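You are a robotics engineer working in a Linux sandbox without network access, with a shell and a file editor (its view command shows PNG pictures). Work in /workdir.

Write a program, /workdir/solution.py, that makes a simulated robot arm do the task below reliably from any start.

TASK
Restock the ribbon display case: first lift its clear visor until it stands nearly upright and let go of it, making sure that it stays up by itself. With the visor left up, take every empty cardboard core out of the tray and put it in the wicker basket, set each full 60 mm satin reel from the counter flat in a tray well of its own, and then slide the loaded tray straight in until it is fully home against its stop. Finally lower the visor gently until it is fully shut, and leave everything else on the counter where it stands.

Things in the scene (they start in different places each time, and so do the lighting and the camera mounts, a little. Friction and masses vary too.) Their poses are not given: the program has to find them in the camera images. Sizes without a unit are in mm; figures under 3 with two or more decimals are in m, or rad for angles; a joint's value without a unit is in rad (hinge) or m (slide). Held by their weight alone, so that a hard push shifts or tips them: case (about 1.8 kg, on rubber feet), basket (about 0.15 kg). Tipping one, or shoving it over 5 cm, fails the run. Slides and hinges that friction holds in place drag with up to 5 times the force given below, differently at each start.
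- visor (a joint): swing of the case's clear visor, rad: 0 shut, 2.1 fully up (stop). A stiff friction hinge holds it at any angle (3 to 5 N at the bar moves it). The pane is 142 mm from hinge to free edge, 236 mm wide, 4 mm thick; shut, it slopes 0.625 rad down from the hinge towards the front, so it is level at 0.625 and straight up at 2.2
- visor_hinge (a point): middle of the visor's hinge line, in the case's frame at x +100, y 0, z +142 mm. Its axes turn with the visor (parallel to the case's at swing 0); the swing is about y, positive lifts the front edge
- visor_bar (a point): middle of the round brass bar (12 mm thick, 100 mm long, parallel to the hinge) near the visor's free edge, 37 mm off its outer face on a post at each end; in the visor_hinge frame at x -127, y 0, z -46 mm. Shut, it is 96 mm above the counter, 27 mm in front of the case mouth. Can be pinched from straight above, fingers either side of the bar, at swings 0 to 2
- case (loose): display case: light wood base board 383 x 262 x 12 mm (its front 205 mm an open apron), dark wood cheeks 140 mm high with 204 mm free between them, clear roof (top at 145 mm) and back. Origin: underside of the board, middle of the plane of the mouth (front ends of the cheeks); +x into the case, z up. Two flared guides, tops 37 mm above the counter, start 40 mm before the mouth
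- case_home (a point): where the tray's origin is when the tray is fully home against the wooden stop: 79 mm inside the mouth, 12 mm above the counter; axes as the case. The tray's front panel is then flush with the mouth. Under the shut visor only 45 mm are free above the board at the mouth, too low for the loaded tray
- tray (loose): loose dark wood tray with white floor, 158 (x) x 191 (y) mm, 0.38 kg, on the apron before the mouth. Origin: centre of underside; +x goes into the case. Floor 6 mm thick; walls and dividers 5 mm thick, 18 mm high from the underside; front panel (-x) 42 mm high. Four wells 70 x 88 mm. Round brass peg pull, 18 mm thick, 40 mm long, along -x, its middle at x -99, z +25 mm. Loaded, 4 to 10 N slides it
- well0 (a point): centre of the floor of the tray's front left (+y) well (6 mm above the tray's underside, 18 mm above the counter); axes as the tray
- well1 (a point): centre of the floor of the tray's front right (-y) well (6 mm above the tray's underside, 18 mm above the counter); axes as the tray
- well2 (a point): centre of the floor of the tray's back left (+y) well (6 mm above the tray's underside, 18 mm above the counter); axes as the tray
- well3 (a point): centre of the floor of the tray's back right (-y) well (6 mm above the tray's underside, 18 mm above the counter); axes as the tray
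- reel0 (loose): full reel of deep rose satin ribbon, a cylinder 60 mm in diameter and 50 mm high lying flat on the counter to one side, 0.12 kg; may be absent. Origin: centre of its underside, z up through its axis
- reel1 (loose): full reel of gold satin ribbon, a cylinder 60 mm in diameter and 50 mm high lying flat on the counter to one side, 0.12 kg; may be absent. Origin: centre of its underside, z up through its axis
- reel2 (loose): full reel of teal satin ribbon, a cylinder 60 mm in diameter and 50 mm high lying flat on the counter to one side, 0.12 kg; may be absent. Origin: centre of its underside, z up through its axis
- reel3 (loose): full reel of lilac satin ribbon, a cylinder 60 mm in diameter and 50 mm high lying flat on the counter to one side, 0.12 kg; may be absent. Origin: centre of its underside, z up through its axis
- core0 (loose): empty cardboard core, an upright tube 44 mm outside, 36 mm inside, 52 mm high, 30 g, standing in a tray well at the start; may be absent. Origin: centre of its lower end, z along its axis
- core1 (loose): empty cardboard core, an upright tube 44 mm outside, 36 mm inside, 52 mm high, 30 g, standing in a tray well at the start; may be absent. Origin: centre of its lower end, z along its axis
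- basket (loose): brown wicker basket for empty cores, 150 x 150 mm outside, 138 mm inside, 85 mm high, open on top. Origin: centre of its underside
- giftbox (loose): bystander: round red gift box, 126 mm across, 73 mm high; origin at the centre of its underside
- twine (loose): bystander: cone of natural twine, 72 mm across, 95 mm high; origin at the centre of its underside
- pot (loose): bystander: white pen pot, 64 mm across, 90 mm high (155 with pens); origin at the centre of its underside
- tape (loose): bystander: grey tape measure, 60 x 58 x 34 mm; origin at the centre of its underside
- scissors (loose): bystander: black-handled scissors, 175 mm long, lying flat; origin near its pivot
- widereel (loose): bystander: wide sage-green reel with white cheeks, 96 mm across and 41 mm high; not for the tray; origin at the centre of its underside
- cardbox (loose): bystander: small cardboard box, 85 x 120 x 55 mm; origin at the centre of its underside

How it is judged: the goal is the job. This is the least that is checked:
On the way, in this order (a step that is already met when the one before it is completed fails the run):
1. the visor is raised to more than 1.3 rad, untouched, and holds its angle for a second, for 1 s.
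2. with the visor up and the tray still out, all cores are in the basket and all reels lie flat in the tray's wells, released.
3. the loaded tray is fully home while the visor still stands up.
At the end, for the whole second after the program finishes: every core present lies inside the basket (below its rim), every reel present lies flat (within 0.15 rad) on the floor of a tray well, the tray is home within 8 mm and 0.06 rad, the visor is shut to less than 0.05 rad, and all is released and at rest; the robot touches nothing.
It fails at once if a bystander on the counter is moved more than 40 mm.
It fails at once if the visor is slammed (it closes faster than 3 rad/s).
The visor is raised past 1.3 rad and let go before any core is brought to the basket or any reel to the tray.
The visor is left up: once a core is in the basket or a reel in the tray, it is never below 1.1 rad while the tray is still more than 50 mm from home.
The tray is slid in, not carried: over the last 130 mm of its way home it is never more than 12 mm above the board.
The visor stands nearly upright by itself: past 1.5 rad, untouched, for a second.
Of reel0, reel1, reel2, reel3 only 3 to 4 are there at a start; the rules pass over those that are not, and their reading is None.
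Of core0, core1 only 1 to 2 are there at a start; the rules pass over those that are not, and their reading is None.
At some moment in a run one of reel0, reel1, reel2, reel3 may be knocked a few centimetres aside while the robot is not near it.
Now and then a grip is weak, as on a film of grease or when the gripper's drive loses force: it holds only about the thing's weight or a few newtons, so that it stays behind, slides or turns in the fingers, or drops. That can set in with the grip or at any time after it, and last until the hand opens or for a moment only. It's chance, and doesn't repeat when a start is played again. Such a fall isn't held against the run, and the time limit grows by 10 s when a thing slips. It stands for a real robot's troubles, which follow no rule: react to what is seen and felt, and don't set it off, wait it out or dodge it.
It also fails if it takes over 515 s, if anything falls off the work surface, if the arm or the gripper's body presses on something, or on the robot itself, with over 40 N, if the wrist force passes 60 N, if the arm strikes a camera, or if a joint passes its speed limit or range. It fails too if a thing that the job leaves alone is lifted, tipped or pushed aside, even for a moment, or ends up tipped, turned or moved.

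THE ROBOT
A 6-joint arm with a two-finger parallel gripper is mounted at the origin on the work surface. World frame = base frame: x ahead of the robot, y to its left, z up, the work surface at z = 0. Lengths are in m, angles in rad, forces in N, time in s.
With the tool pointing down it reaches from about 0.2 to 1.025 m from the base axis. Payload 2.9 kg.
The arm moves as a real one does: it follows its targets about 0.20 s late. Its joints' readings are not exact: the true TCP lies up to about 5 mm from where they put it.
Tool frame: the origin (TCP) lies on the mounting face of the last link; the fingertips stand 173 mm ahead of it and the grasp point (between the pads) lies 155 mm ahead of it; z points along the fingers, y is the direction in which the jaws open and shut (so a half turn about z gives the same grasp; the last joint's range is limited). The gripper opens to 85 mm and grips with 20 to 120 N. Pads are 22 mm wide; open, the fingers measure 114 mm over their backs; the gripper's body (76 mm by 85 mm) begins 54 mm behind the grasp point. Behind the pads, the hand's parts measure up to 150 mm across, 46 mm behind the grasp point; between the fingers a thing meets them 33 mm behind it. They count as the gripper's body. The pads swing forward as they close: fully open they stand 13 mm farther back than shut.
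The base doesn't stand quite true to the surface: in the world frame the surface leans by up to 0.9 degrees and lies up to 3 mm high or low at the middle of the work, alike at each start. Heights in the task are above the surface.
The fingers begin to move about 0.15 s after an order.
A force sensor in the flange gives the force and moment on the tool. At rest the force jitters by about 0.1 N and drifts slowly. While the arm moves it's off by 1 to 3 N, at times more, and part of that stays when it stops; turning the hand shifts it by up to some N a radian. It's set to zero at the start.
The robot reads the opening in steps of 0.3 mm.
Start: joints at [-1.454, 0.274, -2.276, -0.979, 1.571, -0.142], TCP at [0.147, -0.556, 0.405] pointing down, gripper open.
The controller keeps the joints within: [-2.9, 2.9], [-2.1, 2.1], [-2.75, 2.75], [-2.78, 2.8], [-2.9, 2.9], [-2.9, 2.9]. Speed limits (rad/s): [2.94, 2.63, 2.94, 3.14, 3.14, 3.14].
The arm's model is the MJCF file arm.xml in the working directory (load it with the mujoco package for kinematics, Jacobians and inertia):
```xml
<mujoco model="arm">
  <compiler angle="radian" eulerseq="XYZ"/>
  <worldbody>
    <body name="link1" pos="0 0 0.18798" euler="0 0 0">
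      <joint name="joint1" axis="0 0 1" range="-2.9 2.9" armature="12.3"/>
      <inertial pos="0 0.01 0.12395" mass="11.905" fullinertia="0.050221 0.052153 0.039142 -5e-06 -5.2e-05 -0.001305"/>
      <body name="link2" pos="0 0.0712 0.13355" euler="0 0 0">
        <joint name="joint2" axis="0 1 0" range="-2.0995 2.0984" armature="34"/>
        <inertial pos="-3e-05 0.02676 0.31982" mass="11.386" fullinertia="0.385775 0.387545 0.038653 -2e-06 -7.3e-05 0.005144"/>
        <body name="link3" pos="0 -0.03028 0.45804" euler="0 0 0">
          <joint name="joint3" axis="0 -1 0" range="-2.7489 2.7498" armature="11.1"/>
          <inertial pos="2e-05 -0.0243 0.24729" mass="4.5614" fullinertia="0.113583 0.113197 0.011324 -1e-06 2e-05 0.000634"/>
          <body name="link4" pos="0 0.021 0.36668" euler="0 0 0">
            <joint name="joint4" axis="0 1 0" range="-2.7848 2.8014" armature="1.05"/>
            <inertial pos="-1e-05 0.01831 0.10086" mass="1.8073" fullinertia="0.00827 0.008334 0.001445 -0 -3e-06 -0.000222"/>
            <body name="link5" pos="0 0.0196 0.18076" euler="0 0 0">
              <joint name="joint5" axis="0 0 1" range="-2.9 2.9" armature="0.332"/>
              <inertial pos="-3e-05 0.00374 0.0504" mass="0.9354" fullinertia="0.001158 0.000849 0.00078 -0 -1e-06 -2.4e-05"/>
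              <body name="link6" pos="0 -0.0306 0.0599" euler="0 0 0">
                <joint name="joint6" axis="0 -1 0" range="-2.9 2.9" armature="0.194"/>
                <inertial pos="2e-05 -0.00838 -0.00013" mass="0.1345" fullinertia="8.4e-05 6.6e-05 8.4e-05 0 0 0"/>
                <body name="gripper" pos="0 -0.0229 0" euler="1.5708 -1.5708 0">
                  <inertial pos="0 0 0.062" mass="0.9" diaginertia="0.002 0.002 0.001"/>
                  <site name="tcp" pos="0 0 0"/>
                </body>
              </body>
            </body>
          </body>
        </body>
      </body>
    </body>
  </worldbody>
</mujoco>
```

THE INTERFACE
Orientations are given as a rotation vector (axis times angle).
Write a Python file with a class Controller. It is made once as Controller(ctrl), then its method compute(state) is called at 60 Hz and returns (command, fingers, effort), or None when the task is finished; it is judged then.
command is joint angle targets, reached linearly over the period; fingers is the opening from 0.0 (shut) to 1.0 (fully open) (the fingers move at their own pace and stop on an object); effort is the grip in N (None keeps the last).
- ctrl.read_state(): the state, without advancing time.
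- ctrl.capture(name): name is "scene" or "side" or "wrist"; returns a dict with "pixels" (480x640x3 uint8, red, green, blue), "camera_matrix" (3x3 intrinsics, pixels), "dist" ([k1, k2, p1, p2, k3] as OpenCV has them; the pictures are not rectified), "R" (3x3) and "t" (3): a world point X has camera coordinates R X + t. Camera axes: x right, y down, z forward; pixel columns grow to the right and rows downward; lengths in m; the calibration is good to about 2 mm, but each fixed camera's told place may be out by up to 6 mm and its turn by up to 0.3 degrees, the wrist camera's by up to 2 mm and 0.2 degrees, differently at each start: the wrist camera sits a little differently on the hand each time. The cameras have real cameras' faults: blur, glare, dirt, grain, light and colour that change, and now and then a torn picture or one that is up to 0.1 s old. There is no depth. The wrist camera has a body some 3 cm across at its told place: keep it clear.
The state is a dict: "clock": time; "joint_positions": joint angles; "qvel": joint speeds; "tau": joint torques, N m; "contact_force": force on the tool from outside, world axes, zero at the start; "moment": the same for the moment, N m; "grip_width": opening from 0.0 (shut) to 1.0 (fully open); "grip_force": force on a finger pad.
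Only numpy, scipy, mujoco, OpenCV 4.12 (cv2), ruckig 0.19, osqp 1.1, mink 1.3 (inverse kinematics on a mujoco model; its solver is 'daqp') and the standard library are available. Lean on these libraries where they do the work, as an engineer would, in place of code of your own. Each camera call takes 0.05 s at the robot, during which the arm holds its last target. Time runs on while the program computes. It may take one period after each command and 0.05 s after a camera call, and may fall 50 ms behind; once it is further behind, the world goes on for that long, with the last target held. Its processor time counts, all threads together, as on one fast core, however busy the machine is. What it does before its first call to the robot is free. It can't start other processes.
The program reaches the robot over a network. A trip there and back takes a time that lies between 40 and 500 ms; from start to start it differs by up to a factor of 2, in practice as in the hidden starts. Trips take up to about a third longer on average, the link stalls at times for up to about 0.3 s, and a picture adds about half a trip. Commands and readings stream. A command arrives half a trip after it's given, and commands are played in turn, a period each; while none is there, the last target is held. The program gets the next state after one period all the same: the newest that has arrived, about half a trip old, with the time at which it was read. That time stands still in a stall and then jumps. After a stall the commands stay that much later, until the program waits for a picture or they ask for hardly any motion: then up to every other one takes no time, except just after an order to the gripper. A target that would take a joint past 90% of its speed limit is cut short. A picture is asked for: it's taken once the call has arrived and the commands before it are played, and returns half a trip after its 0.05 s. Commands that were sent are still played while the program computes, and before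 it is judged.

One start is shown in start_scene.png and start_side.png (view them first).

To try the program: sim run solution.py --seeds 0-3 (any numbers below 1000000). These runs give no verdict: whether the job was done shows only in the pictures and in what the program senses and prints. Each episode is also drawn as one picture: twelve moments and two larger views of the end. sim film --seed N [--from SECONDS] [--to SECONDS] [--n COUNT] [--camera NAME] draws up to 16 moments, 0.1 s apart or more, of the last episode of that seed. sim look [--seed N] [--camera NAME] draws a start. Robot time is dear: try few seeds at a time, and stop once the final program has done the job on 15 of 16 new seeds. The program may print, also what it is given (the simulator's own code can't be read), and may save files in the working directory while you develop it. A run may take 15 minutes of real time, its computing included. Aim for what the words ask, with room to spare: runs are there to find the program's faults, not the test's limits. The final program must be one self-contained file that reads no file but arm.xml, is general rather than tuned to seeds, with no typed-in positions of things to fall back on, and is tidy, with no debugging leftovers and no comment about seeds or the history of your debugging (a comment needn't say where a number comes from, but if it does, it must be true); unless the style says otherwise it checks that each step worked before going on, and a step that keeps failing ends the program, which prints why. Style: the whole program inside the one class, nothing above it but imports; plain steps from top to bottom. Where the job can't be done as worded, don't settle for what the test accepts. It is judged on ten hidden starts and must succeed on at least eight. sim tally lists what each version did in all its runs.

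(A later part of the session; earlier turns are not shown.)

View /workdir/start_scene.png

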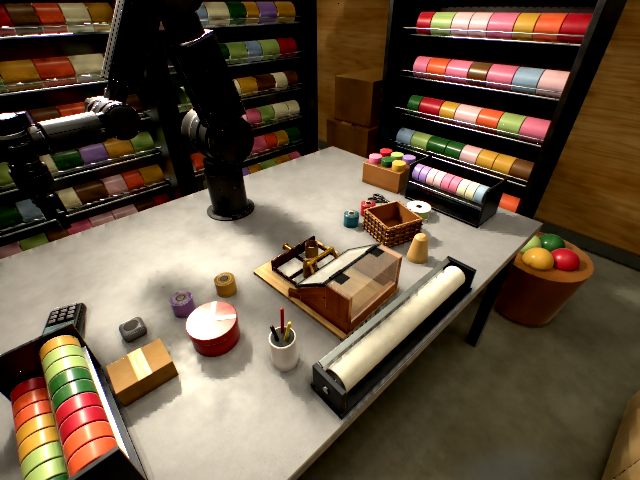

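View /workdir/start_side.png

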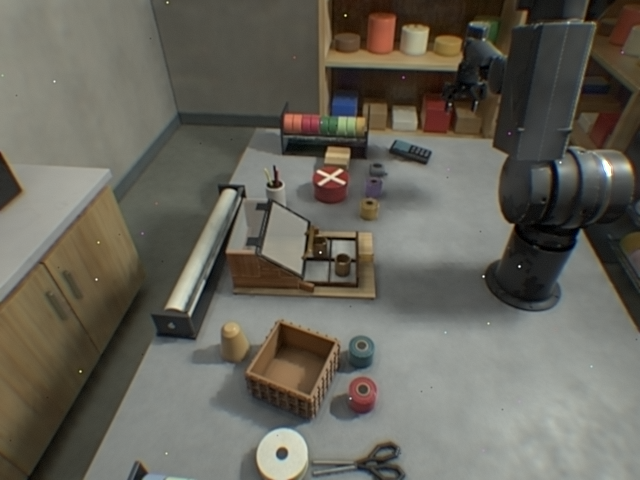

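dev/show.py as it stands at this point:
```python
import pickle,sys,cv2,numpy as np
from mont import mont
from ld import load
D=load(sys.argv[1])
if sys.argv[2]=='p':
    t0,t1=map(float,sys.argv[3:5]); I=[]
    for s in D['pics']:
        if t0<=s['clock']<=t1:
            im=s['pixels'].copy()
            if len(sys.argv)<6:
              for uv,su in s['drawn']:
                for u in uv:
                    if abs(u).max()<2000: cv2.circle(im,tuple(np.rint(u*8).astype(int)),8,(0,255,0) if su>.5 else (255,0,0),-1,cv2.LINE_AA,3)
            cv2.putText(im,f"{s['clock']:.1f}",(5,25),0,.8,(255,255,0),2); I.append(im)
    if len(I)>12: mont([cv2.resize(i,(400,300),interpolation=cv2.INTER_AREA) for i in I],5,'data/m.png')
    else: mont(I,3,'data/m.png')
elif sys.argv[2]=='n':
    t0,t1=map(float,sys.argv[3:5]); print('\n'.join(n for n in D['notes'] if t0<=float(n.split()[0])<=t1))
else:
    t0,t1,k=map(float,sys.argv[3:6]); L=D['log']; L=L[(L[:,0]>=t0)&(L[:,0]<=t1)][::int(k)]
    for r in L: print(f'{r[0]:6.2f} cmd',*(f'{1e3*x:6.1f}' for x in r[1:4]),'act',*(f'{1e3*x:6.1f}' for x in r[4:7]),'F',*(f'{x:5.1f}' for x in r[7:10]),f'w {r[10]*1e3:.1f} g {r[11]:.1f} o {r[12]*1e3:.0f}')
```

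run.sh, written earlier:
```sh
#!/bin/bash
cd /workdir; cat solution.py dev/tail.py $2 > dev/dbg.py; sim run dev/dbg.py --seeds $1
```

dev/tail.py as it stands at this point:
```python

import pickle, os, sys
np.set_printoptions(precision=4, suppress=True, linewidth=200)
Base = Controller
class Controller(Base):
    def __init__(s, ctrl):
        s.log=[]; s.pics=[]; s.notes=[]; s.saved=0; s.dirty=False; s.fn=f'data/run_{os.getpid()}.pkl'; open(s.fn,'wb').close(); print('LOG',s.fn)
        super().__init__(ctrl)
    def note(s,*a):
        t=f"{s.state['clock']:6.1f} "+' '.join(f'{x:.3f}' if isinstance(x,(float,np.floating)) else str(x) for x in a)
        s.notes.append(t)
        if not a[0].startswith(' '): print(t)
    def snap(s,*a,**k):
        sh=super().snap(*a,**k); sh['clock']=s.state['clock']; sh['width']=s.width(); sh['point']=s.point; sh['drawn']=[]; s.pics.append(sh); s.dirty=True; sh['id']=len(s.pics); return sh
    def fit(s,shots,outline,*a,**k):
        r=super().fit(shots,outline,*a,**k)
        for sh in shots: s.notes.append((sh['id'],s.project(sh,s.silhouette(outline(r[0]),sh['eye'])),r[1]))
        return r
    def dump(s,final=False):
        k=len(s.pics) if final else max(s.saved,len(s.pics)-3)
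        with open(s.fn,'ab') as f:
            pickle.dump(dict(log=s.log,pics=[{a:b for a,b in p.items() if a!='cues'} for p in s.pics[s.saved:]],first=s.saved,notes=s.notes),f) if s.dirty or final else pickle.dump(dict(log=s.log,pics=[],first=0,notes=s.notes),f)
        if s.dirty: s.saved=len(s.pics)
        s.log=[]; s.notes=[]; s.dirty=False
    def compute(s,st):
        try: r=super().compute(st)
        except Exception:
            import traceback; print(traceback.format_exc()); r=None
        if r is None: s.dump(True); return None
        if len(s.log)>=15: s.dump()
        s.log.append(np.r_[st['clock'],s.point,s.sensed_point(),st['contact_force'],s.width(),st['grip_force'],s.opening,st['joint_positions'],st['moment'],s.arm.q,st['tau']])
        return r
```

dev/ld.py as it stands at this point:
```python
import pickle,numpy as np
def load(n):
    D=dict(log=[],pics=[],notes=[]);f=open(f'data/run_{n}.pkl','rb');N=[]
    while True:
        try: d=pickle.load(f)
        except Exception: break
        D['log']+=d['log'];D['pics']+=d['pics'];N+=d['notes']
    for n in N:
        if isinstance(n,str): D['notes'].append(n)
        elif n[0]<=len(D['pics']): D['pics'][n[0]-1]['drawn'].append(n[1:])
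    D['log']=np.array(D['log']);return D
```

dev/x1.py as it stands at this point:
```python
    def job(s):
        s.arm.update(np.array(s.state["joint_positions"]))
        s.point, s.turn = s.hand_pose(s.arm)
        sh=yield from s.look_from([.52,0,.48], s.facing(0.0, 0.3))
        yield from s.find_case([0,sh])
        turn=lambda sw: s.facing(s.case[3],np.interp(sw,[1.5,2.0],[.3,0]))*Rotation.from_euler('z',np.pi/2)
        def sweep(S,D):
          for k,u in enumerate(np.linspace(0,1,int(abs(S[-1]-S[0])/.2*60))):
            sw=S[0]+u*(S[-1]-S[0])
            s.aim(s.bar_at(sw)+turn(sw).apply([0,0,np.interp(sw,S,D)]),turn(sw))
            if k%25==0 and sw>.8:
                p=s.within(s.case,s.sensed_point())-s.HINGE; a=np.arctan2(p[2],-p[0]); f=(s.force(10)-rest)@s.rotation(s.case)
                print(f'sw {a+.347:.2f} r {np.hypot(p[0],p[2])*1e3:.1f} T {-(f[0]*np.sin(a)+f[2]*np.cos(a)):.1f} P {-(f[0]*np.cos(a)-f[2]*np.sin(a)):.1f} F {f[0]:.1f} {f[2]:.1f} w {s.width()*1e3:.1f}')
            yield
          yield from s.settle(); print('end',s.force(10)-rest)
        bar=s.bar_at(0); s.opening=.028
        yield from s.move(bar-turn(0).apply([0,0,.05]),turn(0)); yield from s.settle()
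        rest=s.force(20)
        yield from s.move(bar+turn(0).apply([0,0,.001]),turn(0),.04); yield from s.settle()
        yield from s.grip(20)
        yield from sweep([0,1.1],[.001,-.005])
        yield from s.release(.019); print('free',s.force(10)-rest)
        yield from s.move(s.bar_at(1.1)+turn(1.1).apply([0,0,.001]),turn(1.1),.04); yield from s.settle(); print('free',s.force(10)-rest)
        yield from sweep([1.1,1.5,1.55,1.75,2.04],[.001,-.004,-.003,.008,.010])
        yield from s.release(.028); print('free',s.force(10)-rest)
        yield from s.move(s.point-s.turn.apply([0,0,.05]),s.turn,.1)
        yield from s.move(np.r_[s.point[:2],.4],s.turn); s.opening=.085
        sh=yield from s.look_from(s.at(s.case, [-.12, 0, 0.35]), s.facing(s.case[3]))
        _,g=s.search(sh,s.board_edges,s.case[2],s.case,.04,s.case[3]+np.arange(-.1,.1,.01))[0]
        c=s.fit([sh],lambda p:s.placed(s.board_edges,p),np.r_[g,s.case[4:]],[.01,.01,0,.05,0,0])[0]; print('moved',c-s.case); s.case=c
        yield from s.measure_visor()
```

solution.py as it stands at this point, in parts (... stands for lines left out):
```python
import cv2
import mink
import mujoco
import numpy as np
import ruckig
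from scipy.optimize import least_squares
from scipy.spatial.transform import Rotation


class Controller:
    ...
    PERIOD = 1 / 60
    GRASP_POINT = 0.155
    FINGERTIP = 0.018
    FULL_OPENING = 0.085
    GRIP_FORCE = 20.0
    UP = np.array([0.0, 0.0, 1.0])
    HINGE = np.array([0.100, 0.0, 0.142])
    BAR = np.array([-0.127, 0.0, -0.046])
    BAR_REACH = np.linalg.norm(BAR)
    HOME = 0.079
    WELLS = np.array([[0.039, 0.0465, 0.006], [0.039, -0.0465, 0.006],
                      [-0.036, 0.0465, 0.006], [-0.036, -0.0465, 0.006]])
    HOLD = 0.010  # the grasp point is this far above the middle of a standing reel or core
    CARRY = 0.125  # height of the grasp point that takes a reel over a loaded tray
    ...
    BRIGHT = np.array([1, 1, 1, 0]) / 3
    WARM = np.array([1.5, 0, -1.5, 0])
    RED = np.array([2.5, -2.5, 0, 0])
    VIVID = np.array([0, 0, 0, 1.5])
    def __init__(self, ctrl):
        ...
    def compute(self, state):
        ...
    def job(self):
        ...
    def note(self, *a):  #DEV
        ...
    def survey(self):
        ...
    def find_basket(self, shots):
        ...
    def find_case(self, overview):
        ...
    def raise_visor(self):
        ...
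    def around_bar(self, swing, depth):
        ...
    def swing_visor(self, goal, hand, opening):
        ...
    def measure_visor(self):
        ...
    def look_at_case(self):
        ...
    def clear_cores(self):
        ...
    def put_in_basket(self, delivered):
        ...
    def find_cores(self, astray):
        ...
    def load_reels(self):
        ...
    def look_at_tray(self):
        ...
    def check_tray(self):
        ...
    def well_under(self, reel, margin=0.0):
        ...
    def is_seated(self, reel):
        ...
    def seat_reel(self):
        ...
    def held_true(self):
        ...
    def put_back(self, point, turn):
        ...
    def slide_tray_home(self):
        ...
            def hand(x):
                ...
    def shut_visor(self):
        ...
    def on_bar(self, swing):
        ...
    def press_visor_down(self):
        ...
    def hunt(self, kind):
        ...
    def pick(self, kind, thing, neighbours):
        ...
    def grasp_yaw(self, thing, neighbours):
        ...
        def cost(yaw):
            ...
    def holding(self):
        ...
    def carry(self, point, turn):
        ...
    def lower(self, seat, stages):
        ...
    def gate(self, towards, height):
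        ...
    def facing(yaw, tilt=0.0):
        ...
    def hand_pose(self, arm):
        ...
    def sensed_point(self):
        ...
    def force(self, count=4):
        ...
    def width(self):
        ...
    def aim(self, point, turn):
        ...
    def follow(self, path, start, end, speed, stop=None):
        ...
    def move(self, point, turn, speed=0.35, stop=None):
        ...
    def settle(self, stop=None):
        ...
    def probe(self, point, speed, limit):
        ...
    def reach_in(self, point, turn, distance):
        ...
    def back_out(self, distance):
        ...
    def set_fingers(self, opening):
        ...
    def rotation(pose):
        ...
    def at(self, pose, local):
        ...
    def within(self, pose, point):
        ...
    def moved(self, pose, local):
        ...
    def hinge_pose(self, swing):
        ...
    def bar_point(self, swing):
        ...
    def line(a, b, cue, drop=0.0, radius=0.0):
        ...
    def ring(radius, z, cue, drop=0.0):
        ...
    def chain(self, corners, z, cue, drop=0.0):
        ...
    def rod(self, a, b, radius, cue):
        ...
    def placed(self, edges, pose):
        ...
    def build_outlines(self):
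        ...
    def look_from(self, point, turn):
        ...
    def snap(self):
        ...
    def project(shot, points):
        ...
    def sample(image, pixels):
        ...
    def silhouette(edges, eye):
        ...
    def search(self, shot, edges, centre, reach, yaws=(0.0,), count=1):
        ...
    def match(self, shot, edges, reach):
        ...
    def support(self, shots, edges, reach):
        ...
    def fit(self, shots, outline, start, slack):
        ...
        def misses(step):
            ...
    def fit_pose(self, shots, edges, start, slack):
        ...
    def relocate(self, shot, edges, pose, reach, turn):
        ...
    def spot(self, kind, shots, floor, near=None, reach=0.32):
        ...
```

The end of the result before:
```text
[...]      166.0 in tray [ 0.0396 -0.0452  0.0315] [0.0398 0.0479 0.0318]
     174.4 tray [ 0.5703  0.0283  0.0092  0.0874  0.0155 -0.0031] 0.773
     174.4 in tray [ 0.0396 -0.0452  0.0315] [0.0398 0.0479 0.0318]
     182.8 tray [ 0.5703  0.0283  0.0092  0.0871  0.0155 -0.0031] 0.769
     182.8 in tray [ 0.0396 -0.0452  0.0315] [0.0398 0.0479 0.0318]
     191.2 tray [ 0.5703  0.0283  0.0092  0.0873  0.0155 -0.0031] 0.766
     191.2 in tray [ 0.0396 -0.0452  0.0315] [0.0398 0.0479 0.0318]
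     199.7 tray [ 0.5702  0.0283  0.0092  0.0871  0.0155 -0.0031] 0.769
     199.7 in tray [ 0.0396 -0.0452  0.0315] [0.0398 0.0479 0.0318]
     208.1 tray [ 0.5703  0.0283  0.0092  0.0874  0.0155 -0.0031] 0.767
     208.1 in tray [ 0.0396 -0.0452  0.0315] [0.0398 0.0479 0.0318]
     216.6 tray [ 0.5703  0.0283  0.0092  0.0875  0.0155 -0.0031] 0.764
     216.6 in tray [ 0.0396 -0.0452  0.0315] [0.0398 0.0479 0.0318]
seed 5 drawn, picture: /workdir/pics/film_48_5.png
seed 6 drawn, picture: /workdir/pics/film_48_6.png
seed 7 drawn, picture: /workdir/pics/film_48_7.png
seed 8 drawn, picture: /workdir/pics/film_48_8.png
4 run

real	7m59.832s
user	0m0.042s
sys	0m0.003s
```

```bash
cd /workdir; python dev/show.py 15346 n 160 173; python dev/show.py 15346 p 160 173; python dev/show.py 15348 l 43 52 20;python dev/show.py 15349 l 40 48 20
```

View /workdir/data/m.png

```text
 160.5 placed 1 [0.     0.     0.0012] 0.059
 163.7 tray [ 0.5664  0.0263  0.0077 -0.1486  0.0149 -0.0077] 0.839
 163.7   spot 0.749 [0.6127 0.0683 0.0387 0.     0.     0.    ] 1.000
 163.7   spot 0.724 [ 0.599  -0.0243  0.0387  0.      0.      0.    ] 1.000
 163.7   spot 0.301 [ 0.6175 -0.0604  0.0387  0.      0.      0.    ] 0.227
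 163.7   spot 0.297 [ 0.4952 -0.0379  0.0387  0.      0.      0.    ] 0.241
 163.7   spot 0.274 [ 0.574  -0.0555  0.0387  0.      0.      0.    ] 0.202
 163.7   spot 0.272 [0.5257 0.115  0.0387 0.     0.     0.    ] 0.226
 163.7 in tray [0.0391 0.0482 0.032 ] [ 0.0393 -0.0454  0.0312]
 166.7   spot 0.354 [0.5422 0.3717 0.025  0.     0.     0.    ] 0.409
 166.7   spot 0.345 [0.5709 0.5341 0.025  0.     0.     0.    ] 0.653
 166.7   spot 0.292 [0.5232 0.4331 0.025  0.     0.     0.    ] 0.303
 166.7   spot 0.281 [0.5464 0.3386 0.025  0.     0.     0.    ] 0.213
 166.7   spot 0.242 [0.5089 0.138  0.025  0.     0.     0.    ] 0.263
 166.7   spot 0.212 [0.5196 0.3232 0.025  0.     0.     0.    ] 0.240
 169.4   spot 0.374 [0.5796 0.5445 0.025  0.     0.     0.    ] 0.500
 172.6 tray [ 0.5664  0.0262  0.0077 -0.1491  0.0149 -0.0077] 0.836
 172.6   spot 0.750 [0.6127 0.0683 0.0387 0.     0.     0.    ] 1.000
 172.6   spot 0.724 [ 0.599  -0.0243  0.0387  0.      0.      0.    ] 1.000
 172.6   spot 0.315 [ 0.6178 -0.0603  0.0387  0.      0.      0.    ] 0.261
 172.6   spot 0.286 [ 0.4953 -0.0374  0.0387  0.      0.      0.    ] 0.228
 172.6   spot 0.278 [0.5172 0.1121 0.0387 0.     0.     0.    ] 0.285
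 172.6   spot 0.274 [ 0.5755 -0.0562  0.0387  0.      0.      0.    ] 0.246
 172.6 in tray [0.0391 0.0482 0.032 ] [ 0.0393 -0.0454  0.0312]
 43.00 cmd  628.3  -25.8  256.9 act  624.8  -25.8  268.5 F   1.9  -0.7   1.6 w 27.9 g 0.0 o 28
 43.33 cmd  631.8  -25.7  245.7 act  625.0  -25.8  268.4 F   2.1  -1.1   1.7 w 27.9 g 0.0 o 28
 43.67 cmd  635.2  -25.7  234.6 act  626.6  -25.9  257.0 F   1.6  -0.4   1.2 w 27.9 g 0.0 o 28
 44.00 cmd  636.6  -25.7  230.2 act  629.7  -25.3  246.1 F   1.3  -0.8   1.4 w 27.9 g 0.0 o 28
 44.33 cmd  636.6  -25.7  230.2 act  634.5  -25.6  236.1 F   0.9  -0.6   1.0 w 27.9 g 0.0 o 28
 44.67 cmd  636.6  -25.7  230.2 act  636.4  -25.6  230.1 F   1.4  -0.7   1.6 w 27.9 g 0.0 o 19
 45.00 cmd  636.6  -25.7  230.2 act  636.6  -25.8  230.5 F   1.5  -0.8   1.8 w 27.9 g 0.0 o 19
 45.33 cmd  636.6  -25.7  230.2 act  636.6  -25.8  230.5 F   1.7  -0.7   1.5 w 19.1 g 0.0 o 19
 45.67 cmd  636.8  -25.7  230.5 act  636.6  -25.8  230.5 F   1.7  -0.6   1.6 w 19.1 g 0.0 o 19
 46.00 cmd  642.3  -25.6  236.8 act  636.6  -25.8  230.5 F   1.4  -0.9   1.9 w 19.1 g 0.0 o 19
 46.33 cmd  649.6  -25.5  244.0 act  636.7  -25.8  230.5 F   1.6  -0.9   1.5 w 19.1 g 0.0 o 19
 46.67 cmd  657.4  -25.5  250.7 act  640.6  -25.6  230.2 F  -9.0  -2.2   1.2 w 19.1 g 5.0 o 19
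 47.00 cmd  665.5  -25.4  256.8 act  647.3  -25.4  236.7 F  -7.8  -3.7  -2.0 w 19.1 g 4.8 o 19
 47.33 cmd  674.0  -25.3  262.3 act  655.1  -25.2  243.5 F  -8.1  -3.2  -1.3 w 19.1 g 4.8 o 19
 47.67 cmd  683.2  -25.2  266.1 act  663.3  -25.1  249.8 F  -8.8  -4.4   0.3 w 19.1 g 4.9 o 19
 48.00 cmd  693.5  -25.1  266.1 act  671.8  -24.8  255.1 F  -6.8  -3.7  -1.7 w 19.1 g 4.3 o 19
 48.33 cmd  703.8  -25.0  264.7 act  680.4  -24.5  258.7 F  -8.8  -1.1   0.2 w 19.1 g 4.6 o 19
 48.67 cmd  714.0  -24.9  262.6 act  691.6  -24.3  261.1 F -13.2  -1.1   9.7 w 19.1 g 5.7 o 19
 49.00 cmd  723.5  -24.8  263.2 act  702.1  -24.2  260.3 F -12.6  -0.3   9.8 w 19.1 g 5.8 o 19
 49.33 cmd  733.1  -24.8  263.1 act  712.5  -24.1  261.8 F -13.7  -0.5  13.3 w 19.1 g 6.5 o 19
 49.67 cmd  742.6  -24.7  262.3 act  722.5  -24.1  264.9 F -10.9  -0.8   9.3 w 19.1 g 5.4 o 19
 50.00 cmd  750.9  -24.6  261.0 act  732.4  -24.1  266.5 F -10.7  -0.9  11.0 w 19.1 g 5.3 o 19
 50.33 cmd  751.6  -24.6  260.8 act  741.9  -24.0  265.8 F  -9.4  -0.9  10.7 w 19.1 g 5.1 o 19
 50.67 cmd  751.6  -24.6  260.8 act  751.1  -23.9  265.0 F  -8.8  -1.0  10.1 w 19.1 g 4.7 o 19
 51.00 cmd  751.6  -24.6  260.8 act  752.7  -23.9  264.3 F  -8.3  -1.2  10.0 w 19.1 g 4.5 o 19
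 51.33 cmd  751.6  -24.6  260.8 act  752.7  -23.9  264.3 F  -8.3  -0.9   9.7 w 19.1 g 4.5 o 19
 51.67 cmd  751.6  -24.6  260.8 act  752.7  -23.9  264.3 F  -8.2  -0.9   9.6 w 19.1 g 4.5 o 28
 52.00 cmd  751.6  -24.6  260.8 act  752.7  -23.9  264.3 F  -8.0  -1.0   9.8 w 19.1 g 4.5 o 28
 40.00 cmd  622.6   36.9  239.8 act  616.0   36.3  255.6 F  -1.3   0.7  -1.8 w 27.9 g 0.0 o 28
 40.33 cmd  625.8   37.3  229.5 act  619.1   36.9  244.6 F  -1.8   0.8  -1.9 w 27.9 g 0.0 o 28
 40.67 cmd  625.8   37.3  229.3 act  623.9   37.2  234.7 F  -1.4   0.8  -1.7 w 27.9 g 0.0 o 28
 41.00 cmd  625.8   37.3  229.3 act  625.7   37.2  229.3 F  -1.2   0.9  -1.7 w 27.9 g 0.0 o 19
 41.33 cmd  625.8   37.3  229.3 act  625.8   37.2  229.6 F  -1.4   0.8  -1.7 w 27.9 g 0.0 o 19
 41.67 cmd  625.8   37.3  229.3 act  625.9   37.2  229.6 F  -1.6   1.0  -1.5 w 19.1 g 0.0 o 19
 42.00 cmd  629.1   37.7  233.2 act  625.8   37.2  229.6 F  -1.5   0.7  -1.8 w 19.1 g 0.0 o 19
 42.33 cmd  636.2   38.5  240.7 act  626.9   37.1  230.4 F  -1.9   0.5  -1.8 w 19.1 g 0.0 o 19
 42.67 cmd  643.7   39.4  247.6 act  631.0   38.2  231.3 F  -5.6   0.3 -10.3 w 19.1 g 3.1 o 19
 43.00 cmd  651.7   40.3  253.9 act  639.4   39.1  243.5 F  -5.5   0.2 -10.3 w 19.1 g 3.1 o 19
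 43.33 cmd  660.0   41.2  259.6 act  647.2   39.9  250.3 F  -5.5   0.8 -11.2 w 19.1 g 3.2 o 19
 43.67 cmd  668.7   42.2  264.5 act  655.3   40.8  256.4 F  -6.0   1.0 -11.0 w 19.1 g 3.3 o 19
 44.00 cmd  678.6   43.4  265.8 act  663.8   41.7  261.8 F  -6.4   1.0 -10.9 w 19.1 g 3.5 o 19
 44.33 cmd  689.0   44.6  264.6 act  672.8   42.6  264.9 F  -5.9  -0.0 -10.5 w 19.1 g 3.5 o 19
 44.67 cmd  699.1   45.7  262.8 act  683.4   43.8  265.8 F  -7.1   0.7  -6.1 w 19.1 g 3.6 o 19
 45.00 cmd  708.8   46.8  262.4 act  693.8   45.0  265.2 F  -8.2  -0.0  -5.1 w 19.1 g 3.5 o 19
 45.33 cmd  718.3   47.9  262.5 act  704.7   46.1  267.5 F -14.5   0.3   8.1 w 19.1 g 5.7 o 19
 45.66 cmd  727.8   49.0  262.0 act  714.0   47.1  270.3 F -10.8   0.4   2.0 w 19.1 g 4.6 o 19
 46.00 cmd  737.2   50.1  260.7 act  724.0   48.2  272.7 F -11.3  -0.5   7.4 w 19.1 g 4.9 o 19
 46.33 cmd  740.3   50.4  260.1 act  733.8   49.2  272.6 F -10.9  -0.2   8.1 w 19.1 g 4.7 o 19
 46.67 cmd  740.3   50.4  260.1 act  741.6   50.1  271.6 F  -9.8   0.0   8.9 w 19.1 g 4.4 o 19
 47.00 cmd  740.3   50.4  260.1 act  742.3   50.2  271.4 F  -9.5  -0.2   8.5 w 19.1 g 4.3 o 19
 47.33 cmd  740.3   50.4  260.1 act  742.4   50.2  271.4 F  -9.7  -0.1   8.5 w 19.1 g 4.3 o 19
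 47.66 cmd  740.3   50.4  260.1 act  742.3   50.2  271.4 F  -9.6   0.1   8.4 w 19.1 g 4.3 o 28
 48.00 cmd  740.3   50.4  260.1 act  742.3   50.2  271.4 F  -9.7  -0.3   8.6 w 19.1 g 4.3 o 28
```

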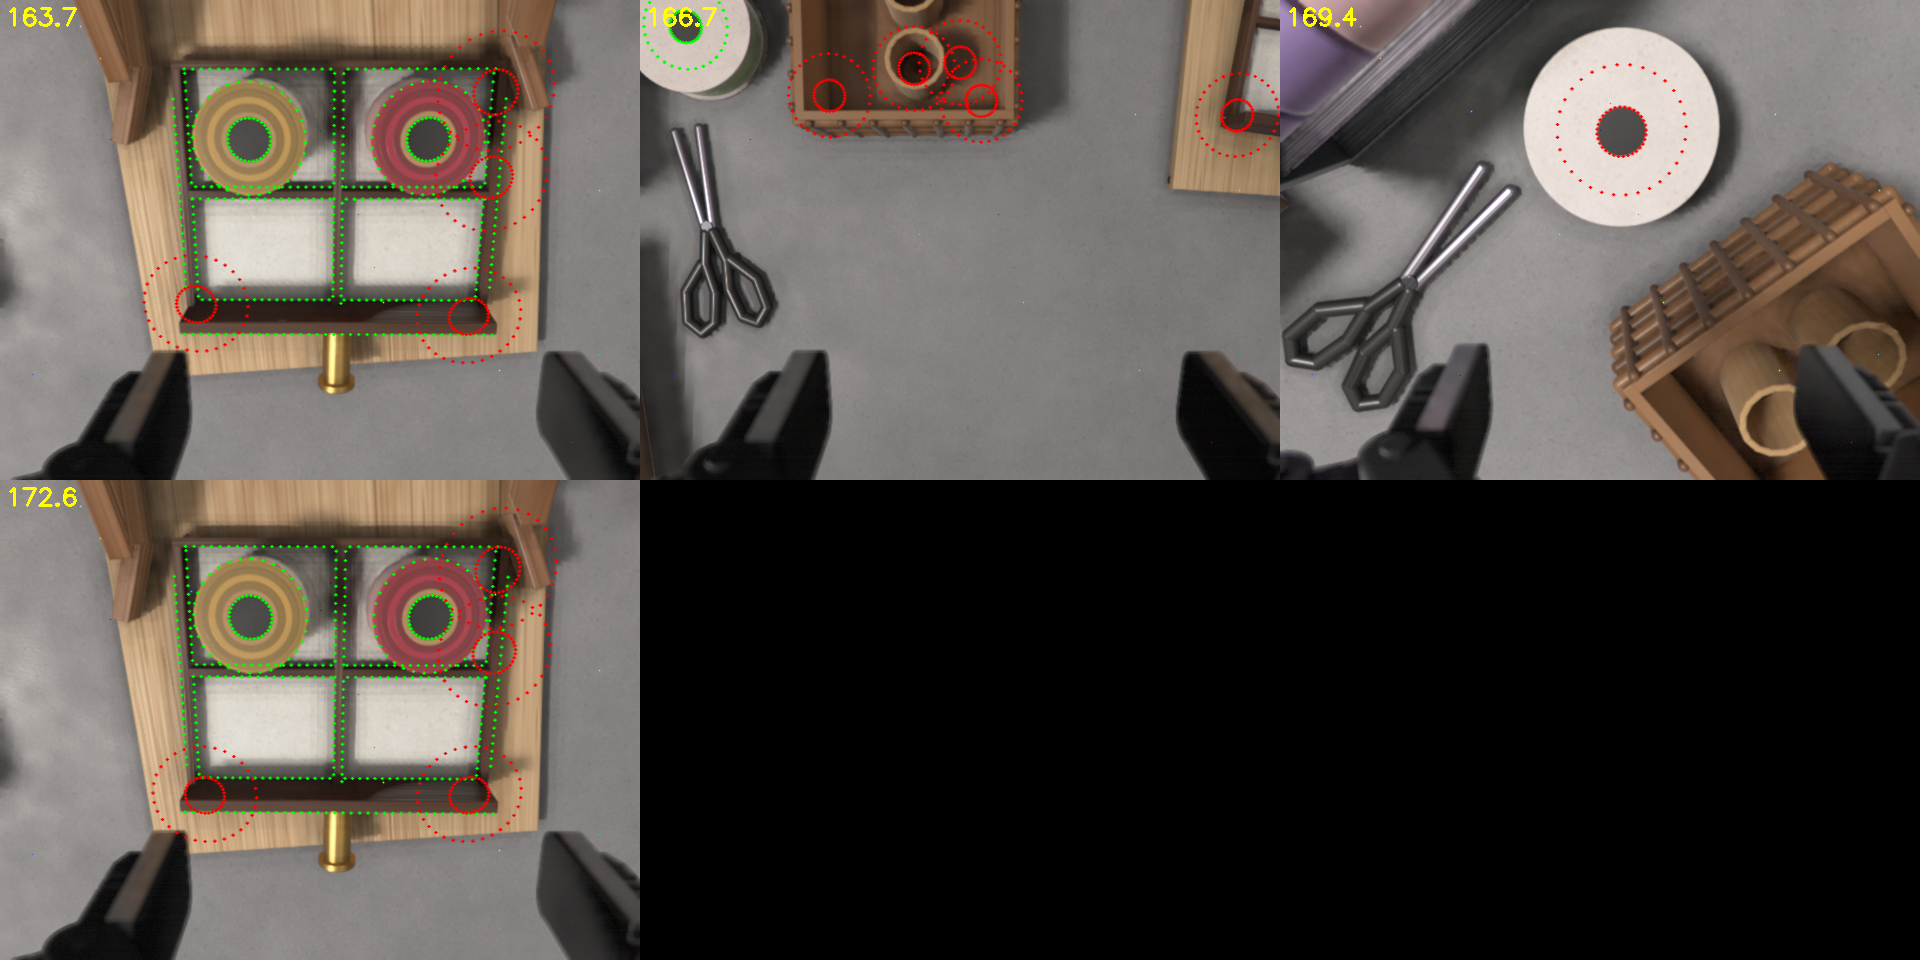

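```bash
cd /workdir; python - <<'E'
s=open('dev/tail.py').read()
s=s.replace("{a:b for a,b in p.items() if a!='cues'}","{a:(cv2.imencode('.jpg',b,[1,96,cv2.IMWRITE_JPEG_SAMPLING_FACTOR,cv2.IMWRITE_JPEG_SAMPLING_FACTOR_444])[1] if a=='pixels' else b) for a,b in p.items() if a not in ('cues','clear')}")
open('dev/tail.py','w').write(s)
s=open('dev/ld.py').read()
s=s.replace("    for n in N:","    import cv2\n    for p in D['pics']:\n        if p['pixels'].ndim<3: p['pixels']=cv2.imdecode(p['pixels'],1)\n    for n in N:")
open('dev/ld.py','w').write(s)
E
cat > dev/x1.py <<'E'
    def job(s):
        s.arm.update(np.array(s.state["joint_positions"]))
        s.point, s.turn = s.hand_pose(s.arm)
        sh=yield from s.look_from([.50,0,.48], s.facing(0.0, 0.3))
        yield from s.find_case(sh)
        def hand(sw):
            turn=s.facing(s.case[3],np.interp(sw,[1.05,1.2,1.7],[.55,.33,-.22]))*Rotation.from_euler('z',np.pi/2)
            return s.bar_point(sw)+turn.apply([0,0,np.interp(sw,[0,1.05,1.3,1.7],[.001,-.005,-.0055,-.0045])]),turn
        s.opening=.028
        yield from s.reach_in(*hand(0),.04); rest=s.force(10)
        yield from s.set_fingers(0)
        for k,sw in enumerate(np.arange(0,1.7,.2/60)):
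            s.aim(*hand(sw))
            if sw>1.05: s.GRIP_FORCE=35
            if k%20==0 and sw>.8:
                p=s.within(s.case,s.sensed_point())-s.HINGE; a=np.arctan2(p[2],-p[0]); f=(s.force(10)-rest)@s.rotation(s.case)
                print(f'sw {a+.347:.2f} r {np.hypot(p[0],p[2])*1e3:.1f} T {-(f[0]*np.sin(a)+f[2]*np.cos(a)):.1f} P {-(f[0]*np.cos(a)-f[2]*np.sin(a)):.1f} F {f[0]:.1f} {f[2]:.1f} w {s.width()*1e3:.1f}')
            yield
        yield from s.settle(); print('end',s.force(10)-rest)
        yield from s.set_fingers(.028); print('free',s.force(10)-rest)
        yield from s.back_out(.05)
        yield from s.measure_visor()
        depths = [1.1, 1.5, 1.55, 1.75, 2.04], [0.001, 0.001, 0.001, 0.005, 0.010]
        yield from s.swing_visor(2.02, lambda swing: s.around_bar(swing, np.interp(swing, *depths)), 0.019)
        yield from s.measure_visor()
E
time dev/run.sh 2,6,8,4 dev/x1.py
```

```text
seed 2: ran (52.92 s, 0.72 s of it while the program computed)
  peaks (forces smoothed over 0.04 s; joint_speed as a share of its limit): {'wrist_N': 20.42, 'joint_speed': 0.64}
  printed:
    LOG data/run_28382.pkl
      11.6 case [ 0.6184 -0.0111 -0.0042 -0.1385  0.0129 -0.0056] 0.903 [-0.0015  0.0005  0.    ]
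    sw 0.74 r 137.9 T 9.9 P -4.7 F 0.6 -11.0 w 11.0
    sw 0.80 r 139.2 T 9.8 P -9.2 F 4.0 -12.8 w 11.0
    sw 0.87 r 139.0 T 10.1 P 0.2 F -5.2 -8.7 w 11.0
    sw 0.94 r 139.4 T 9.9 P -0.3 F -5.3 -8.4 w 11.0
    sw 1.00 r 139.9 T 10.2 P -1.1 F -5.3 -8.7 w 11.0
    sw 1.05 r 138.4 T 9.8 P -0.4 F -6.1 -7.7 w 10.3
    sw 1.12 r 139.5 T 10.2 P -7.5 F -1.8 -12.5 w 10.3
    sw 1.19 r 139.5 T 8.8 P -11.8 F 1.3 -14.7 w 10.3
    sw 1.25 r 139.8 T 8.5 P -12.0 F 0.7 -14.7 w 10.3
    sw 1.32 r 139.7 T 7.4 P -10.8 F -0.1 -13.1 w 10.3
    sw 1.39 r 139.7 T 7.3 P -7.4 F -2.5 -10.1 w 10.3
    sw 1.46 r 139.6 T 7.5 P -4.8 F -4.5 -7.6 w 10.3
    sw 1.52 r 139.8 T 6.7 P -7.6 F -3.3 -9.6 w 10.3
    end [  1.2209  -0.4528 -15.9299]
    free [ 1.2141 -0.3592 -0.9782]
      34.7 case moved [ 0.0002 -0.0011  0.      0.0042  0.      0.    ] 0.955
      34.7 visor 1.695 0.518
      43.8 stroke 0.019 [-7.4247  1.3379  7.6466]
      50.5 case moved [ 0.0005 -0.0001  0.     -0.0008  0.      0.    ] 0.958
      50.5 visor 1.990 1.000
seed 6: ran (53.78 s, 0.72 s of it while the program computed)
  peaks (forces smoothed over 0.04 s; joint_speed as a share of its limit): {'wrist_N': 20.6, 'joint_speed': 0.64}
  printed:
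    LOG data/run_28384.pkl
      11.8 case [ 0.6308 -0.0243 -0.0034  0.0064  0.016  -0.0029] 0.846 [-0.0004  0.0001  0.    ]
    sw 0.73 r 138.0 T 10.3 P -7.0 F 2.6 -12.2 w 11.0
    sw 0.79 r 139.2 T 10.2 P -6.8 F 1.8 -12.2 w 11.0
    sw 0.86 r 139.2 T 10.7 P -0.8 F -4.6 -9.7 w 11.0
    sw 0.93 r 139.6 T 10.6 P -0.7 F -5.2 -9.3 w 11.0
    sw 0.99 r 140.0 T 10.6 P -0.9 F -5.6 -9.0 w 11.0
    sw 1.04 r 138.8 T 10.3 P 0.4 F -6.8 -7.7 w 10.3
    sw 1.12 r 139.3 T 9.7 P -13.3 F 2.8 -16.2 w 10.3
    sw 1.19 r 139.6 T 9.2 P -14.6 F 2.9 -17.0 w 10.3
    sw 1.25 r 139.7 T 9.1 P -11.6 F 0.0 -14.8 w 10.3
    sw 1.32 r 139.6 T 9.0 P -10.3 F -1.6 -13.5 w 10.3
    sw 1.39 r 139.5 T 9.3 P -6.2 F -4.8 -10.1 w 10.3
    sw 1.45 r 139.4 T 9.2 P -3.2 F -6.8 -7.0 w 10.3
    sw 1.52 r 139.9 T 8.5 P -14.5 F -2.2 -16.6 w 10.3
    end [  1.264    0.2536 -19.5519]
    free [-1.4794  0.0947 -3.1491]
      35.3 case moved [ 0.0004 -0.0005  0.      0.0025  0.      0.    ] 0.958
      35.3 visor 1.695 1.000
      44.5 stroke 0.019 [-8.1679 -0.1378  7.1061]
      51.2 case moved [ 0.0003 -0.0002  0.     -0.0013  0.      0.    ] 0.963
      51.2 visor 1.993 1.000
seed 8: ran (49.28 s, 0.67 s of it while the program computed)
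  peaks (forces smoothed over 0.04 s; joint_speed as a share of its limit): {'wrist_N': 20.37, 'joint_speed': 0.64}
  printed:
    LOG data/run_28386.pkl
      11.1 case [ 0.6202  0.0369 -0.0042  0.1119  0.0154 -0.0029] 0.927 [-0.0006 -0.0005  0.    ]
    sw 0.77 r 138.5 T 10.1 P -8.1 F 3.3 -12.5 w 11.0
    sw 0.84 r 139.0 T 10.4 P -1.6 F -3.5 -9.9 w 11.0
    sw 0.91 r 138.8 T 10.3 P -1.6 F -4.1 -9.6 w 11.0
    sw 0.97 r 139.2 T 10.3 P -3.1 F -3.5 -10.1 w 11.0
    sw 1.04 r 139.5 T 10.2 P -4.0 F -3.4 -10.3 w 10.3
    sw 1.10 r 138.7 T 9.6 P -10.4 F 1.0 -14.1 w 10.3
    sw 1.17 r 139.3 T 8.6 P -12.4 F 2.1 -14.9 w 10.3
    sw 1.24 r 139.9 T 7.3 P -12.6 F 2.2 -14.3 w 10.3
    sw 1.30 r 139.8 T 6.8 P -11.8 F 1.2 -13.6 w 10.3
    sw 1.37 r 139.7 T 6.4 P -10.5 F 0.1 -12.3 w 10.3
    sw 1.43 r 139.7 T 6.2 P -8.5 F -1.5 -10.4 w 10.3
    sw 1.50 r 139.6 T 5.0 P -6.8 F -1.8 -8.2 w 10.3
    sw 1.58 r 143.4 T 4.7 P -16.1 F 0.9 -16.8 w 10.3
    end [  2.7217   0.5659 -12.1951]
    free [1.2027 0.3446 4.5417]
      32.7 case moved [-0.0004 -0.0009  0.      0.0038  0.      0.    ] 0.958
      32.7 visor 1.700 1.000
      40.9 stroke 0.019 [-8.6648 -1.5647 10.2435]
      47.1 case moved [ 0.0259  0.0029  0.     -0.0024  0.      0.    ] 0.981
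      47.1 visor 1.802 0.980
seed 4: ran (50.13 s, 0.69 s of it while the program computed)
  peaks (forces smoothed over 0.04 s; joint_speed as a share of its limit): {'wrist_N': 37.31, 'joint_speed': 0.64}
  printed:
    LOG data/run_28385.pkl
      11.0 case [ 0.6312 -0.015  -0.0063 -0.1428  0.0138 -0.0072] 0.882 [-0.     -0.0005  0.    ]
    sw 0.75 r 137.5 T 6.1 P -6.7 F 3.7 -8.2 w 11.0
    sw 0.81 r 138.9 T 5.6 P -9.7 F 6.2 -9.3 w 11.0
    sw 0.89 r 139.3 T 6.8 P 5.9 F -8.6 -2.8 w 11.0
    sw 0.95 r 139.6 T 6.9 P 7.0 F -9.7 -1.7 w 11.0
    sw 1.02 r 139.9 T 7.0 P 7.2 F -10.0 -1.0 w 10.3
    sw 1.07 r 138.6 T 6.5 P 1.1 F -5.1 -4.1 w 10.3
    sw 1.14 r 138.8 T 4.9 P -7.2 F 1.6 -8.6 w 10.3
    sw 1.21 r 139.0 T 3.4 P -9.3 F 3.4 -9.3 w 10.3
    sw 1.28 r 139.0 T 3.7 P 0.7 F -3.3 -1.6 w 10.3
    sw 1.35 r 139.0 T 3.5 P 8.4 F -7.5 5.2 w 10.3
    sw 1.42 r 139.0 T 3.7 P 14.9 F -10.3 11.3 w 10.3
    sw 1.49 r 139.1 T 3.6 P 19.2 F -11.2 16.1 w 10.3
    sw 1.56 r 141.4 T 1.8 P -14.1 F 3.3 -13.8 w 10.3
    end [-4.6652 -2.1245  6.8101]
    free [ 0.972  -0.1138  3.4832]
      33.6 case moved [-0.0024 -0.0003  0.      0.0048  0.      0.    ] 0.974
      33.6 visor 1.721 1.000
      41.7 stroke 0.019 [-2.8975  0.3236  3.9839]
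      48.0 case moved [-0.0003  0.      0.     -0.0004  0.      0.    ] 0.982
      48.0 visor 1.993 1.000
seed 2 drawn, picture: /workdir/pics/film_52_2.png
seed 4 drawn, picture: /workdir/pics/film_52_4.png
seed 6 drawn, picture: /workdir/pics/film_52_6.png
seed 8 drawn, picture: /workdir/pics/film_52_8.png
4 run

real	1m38.634s
user	0m0.054s
sys	0m0.000s
```

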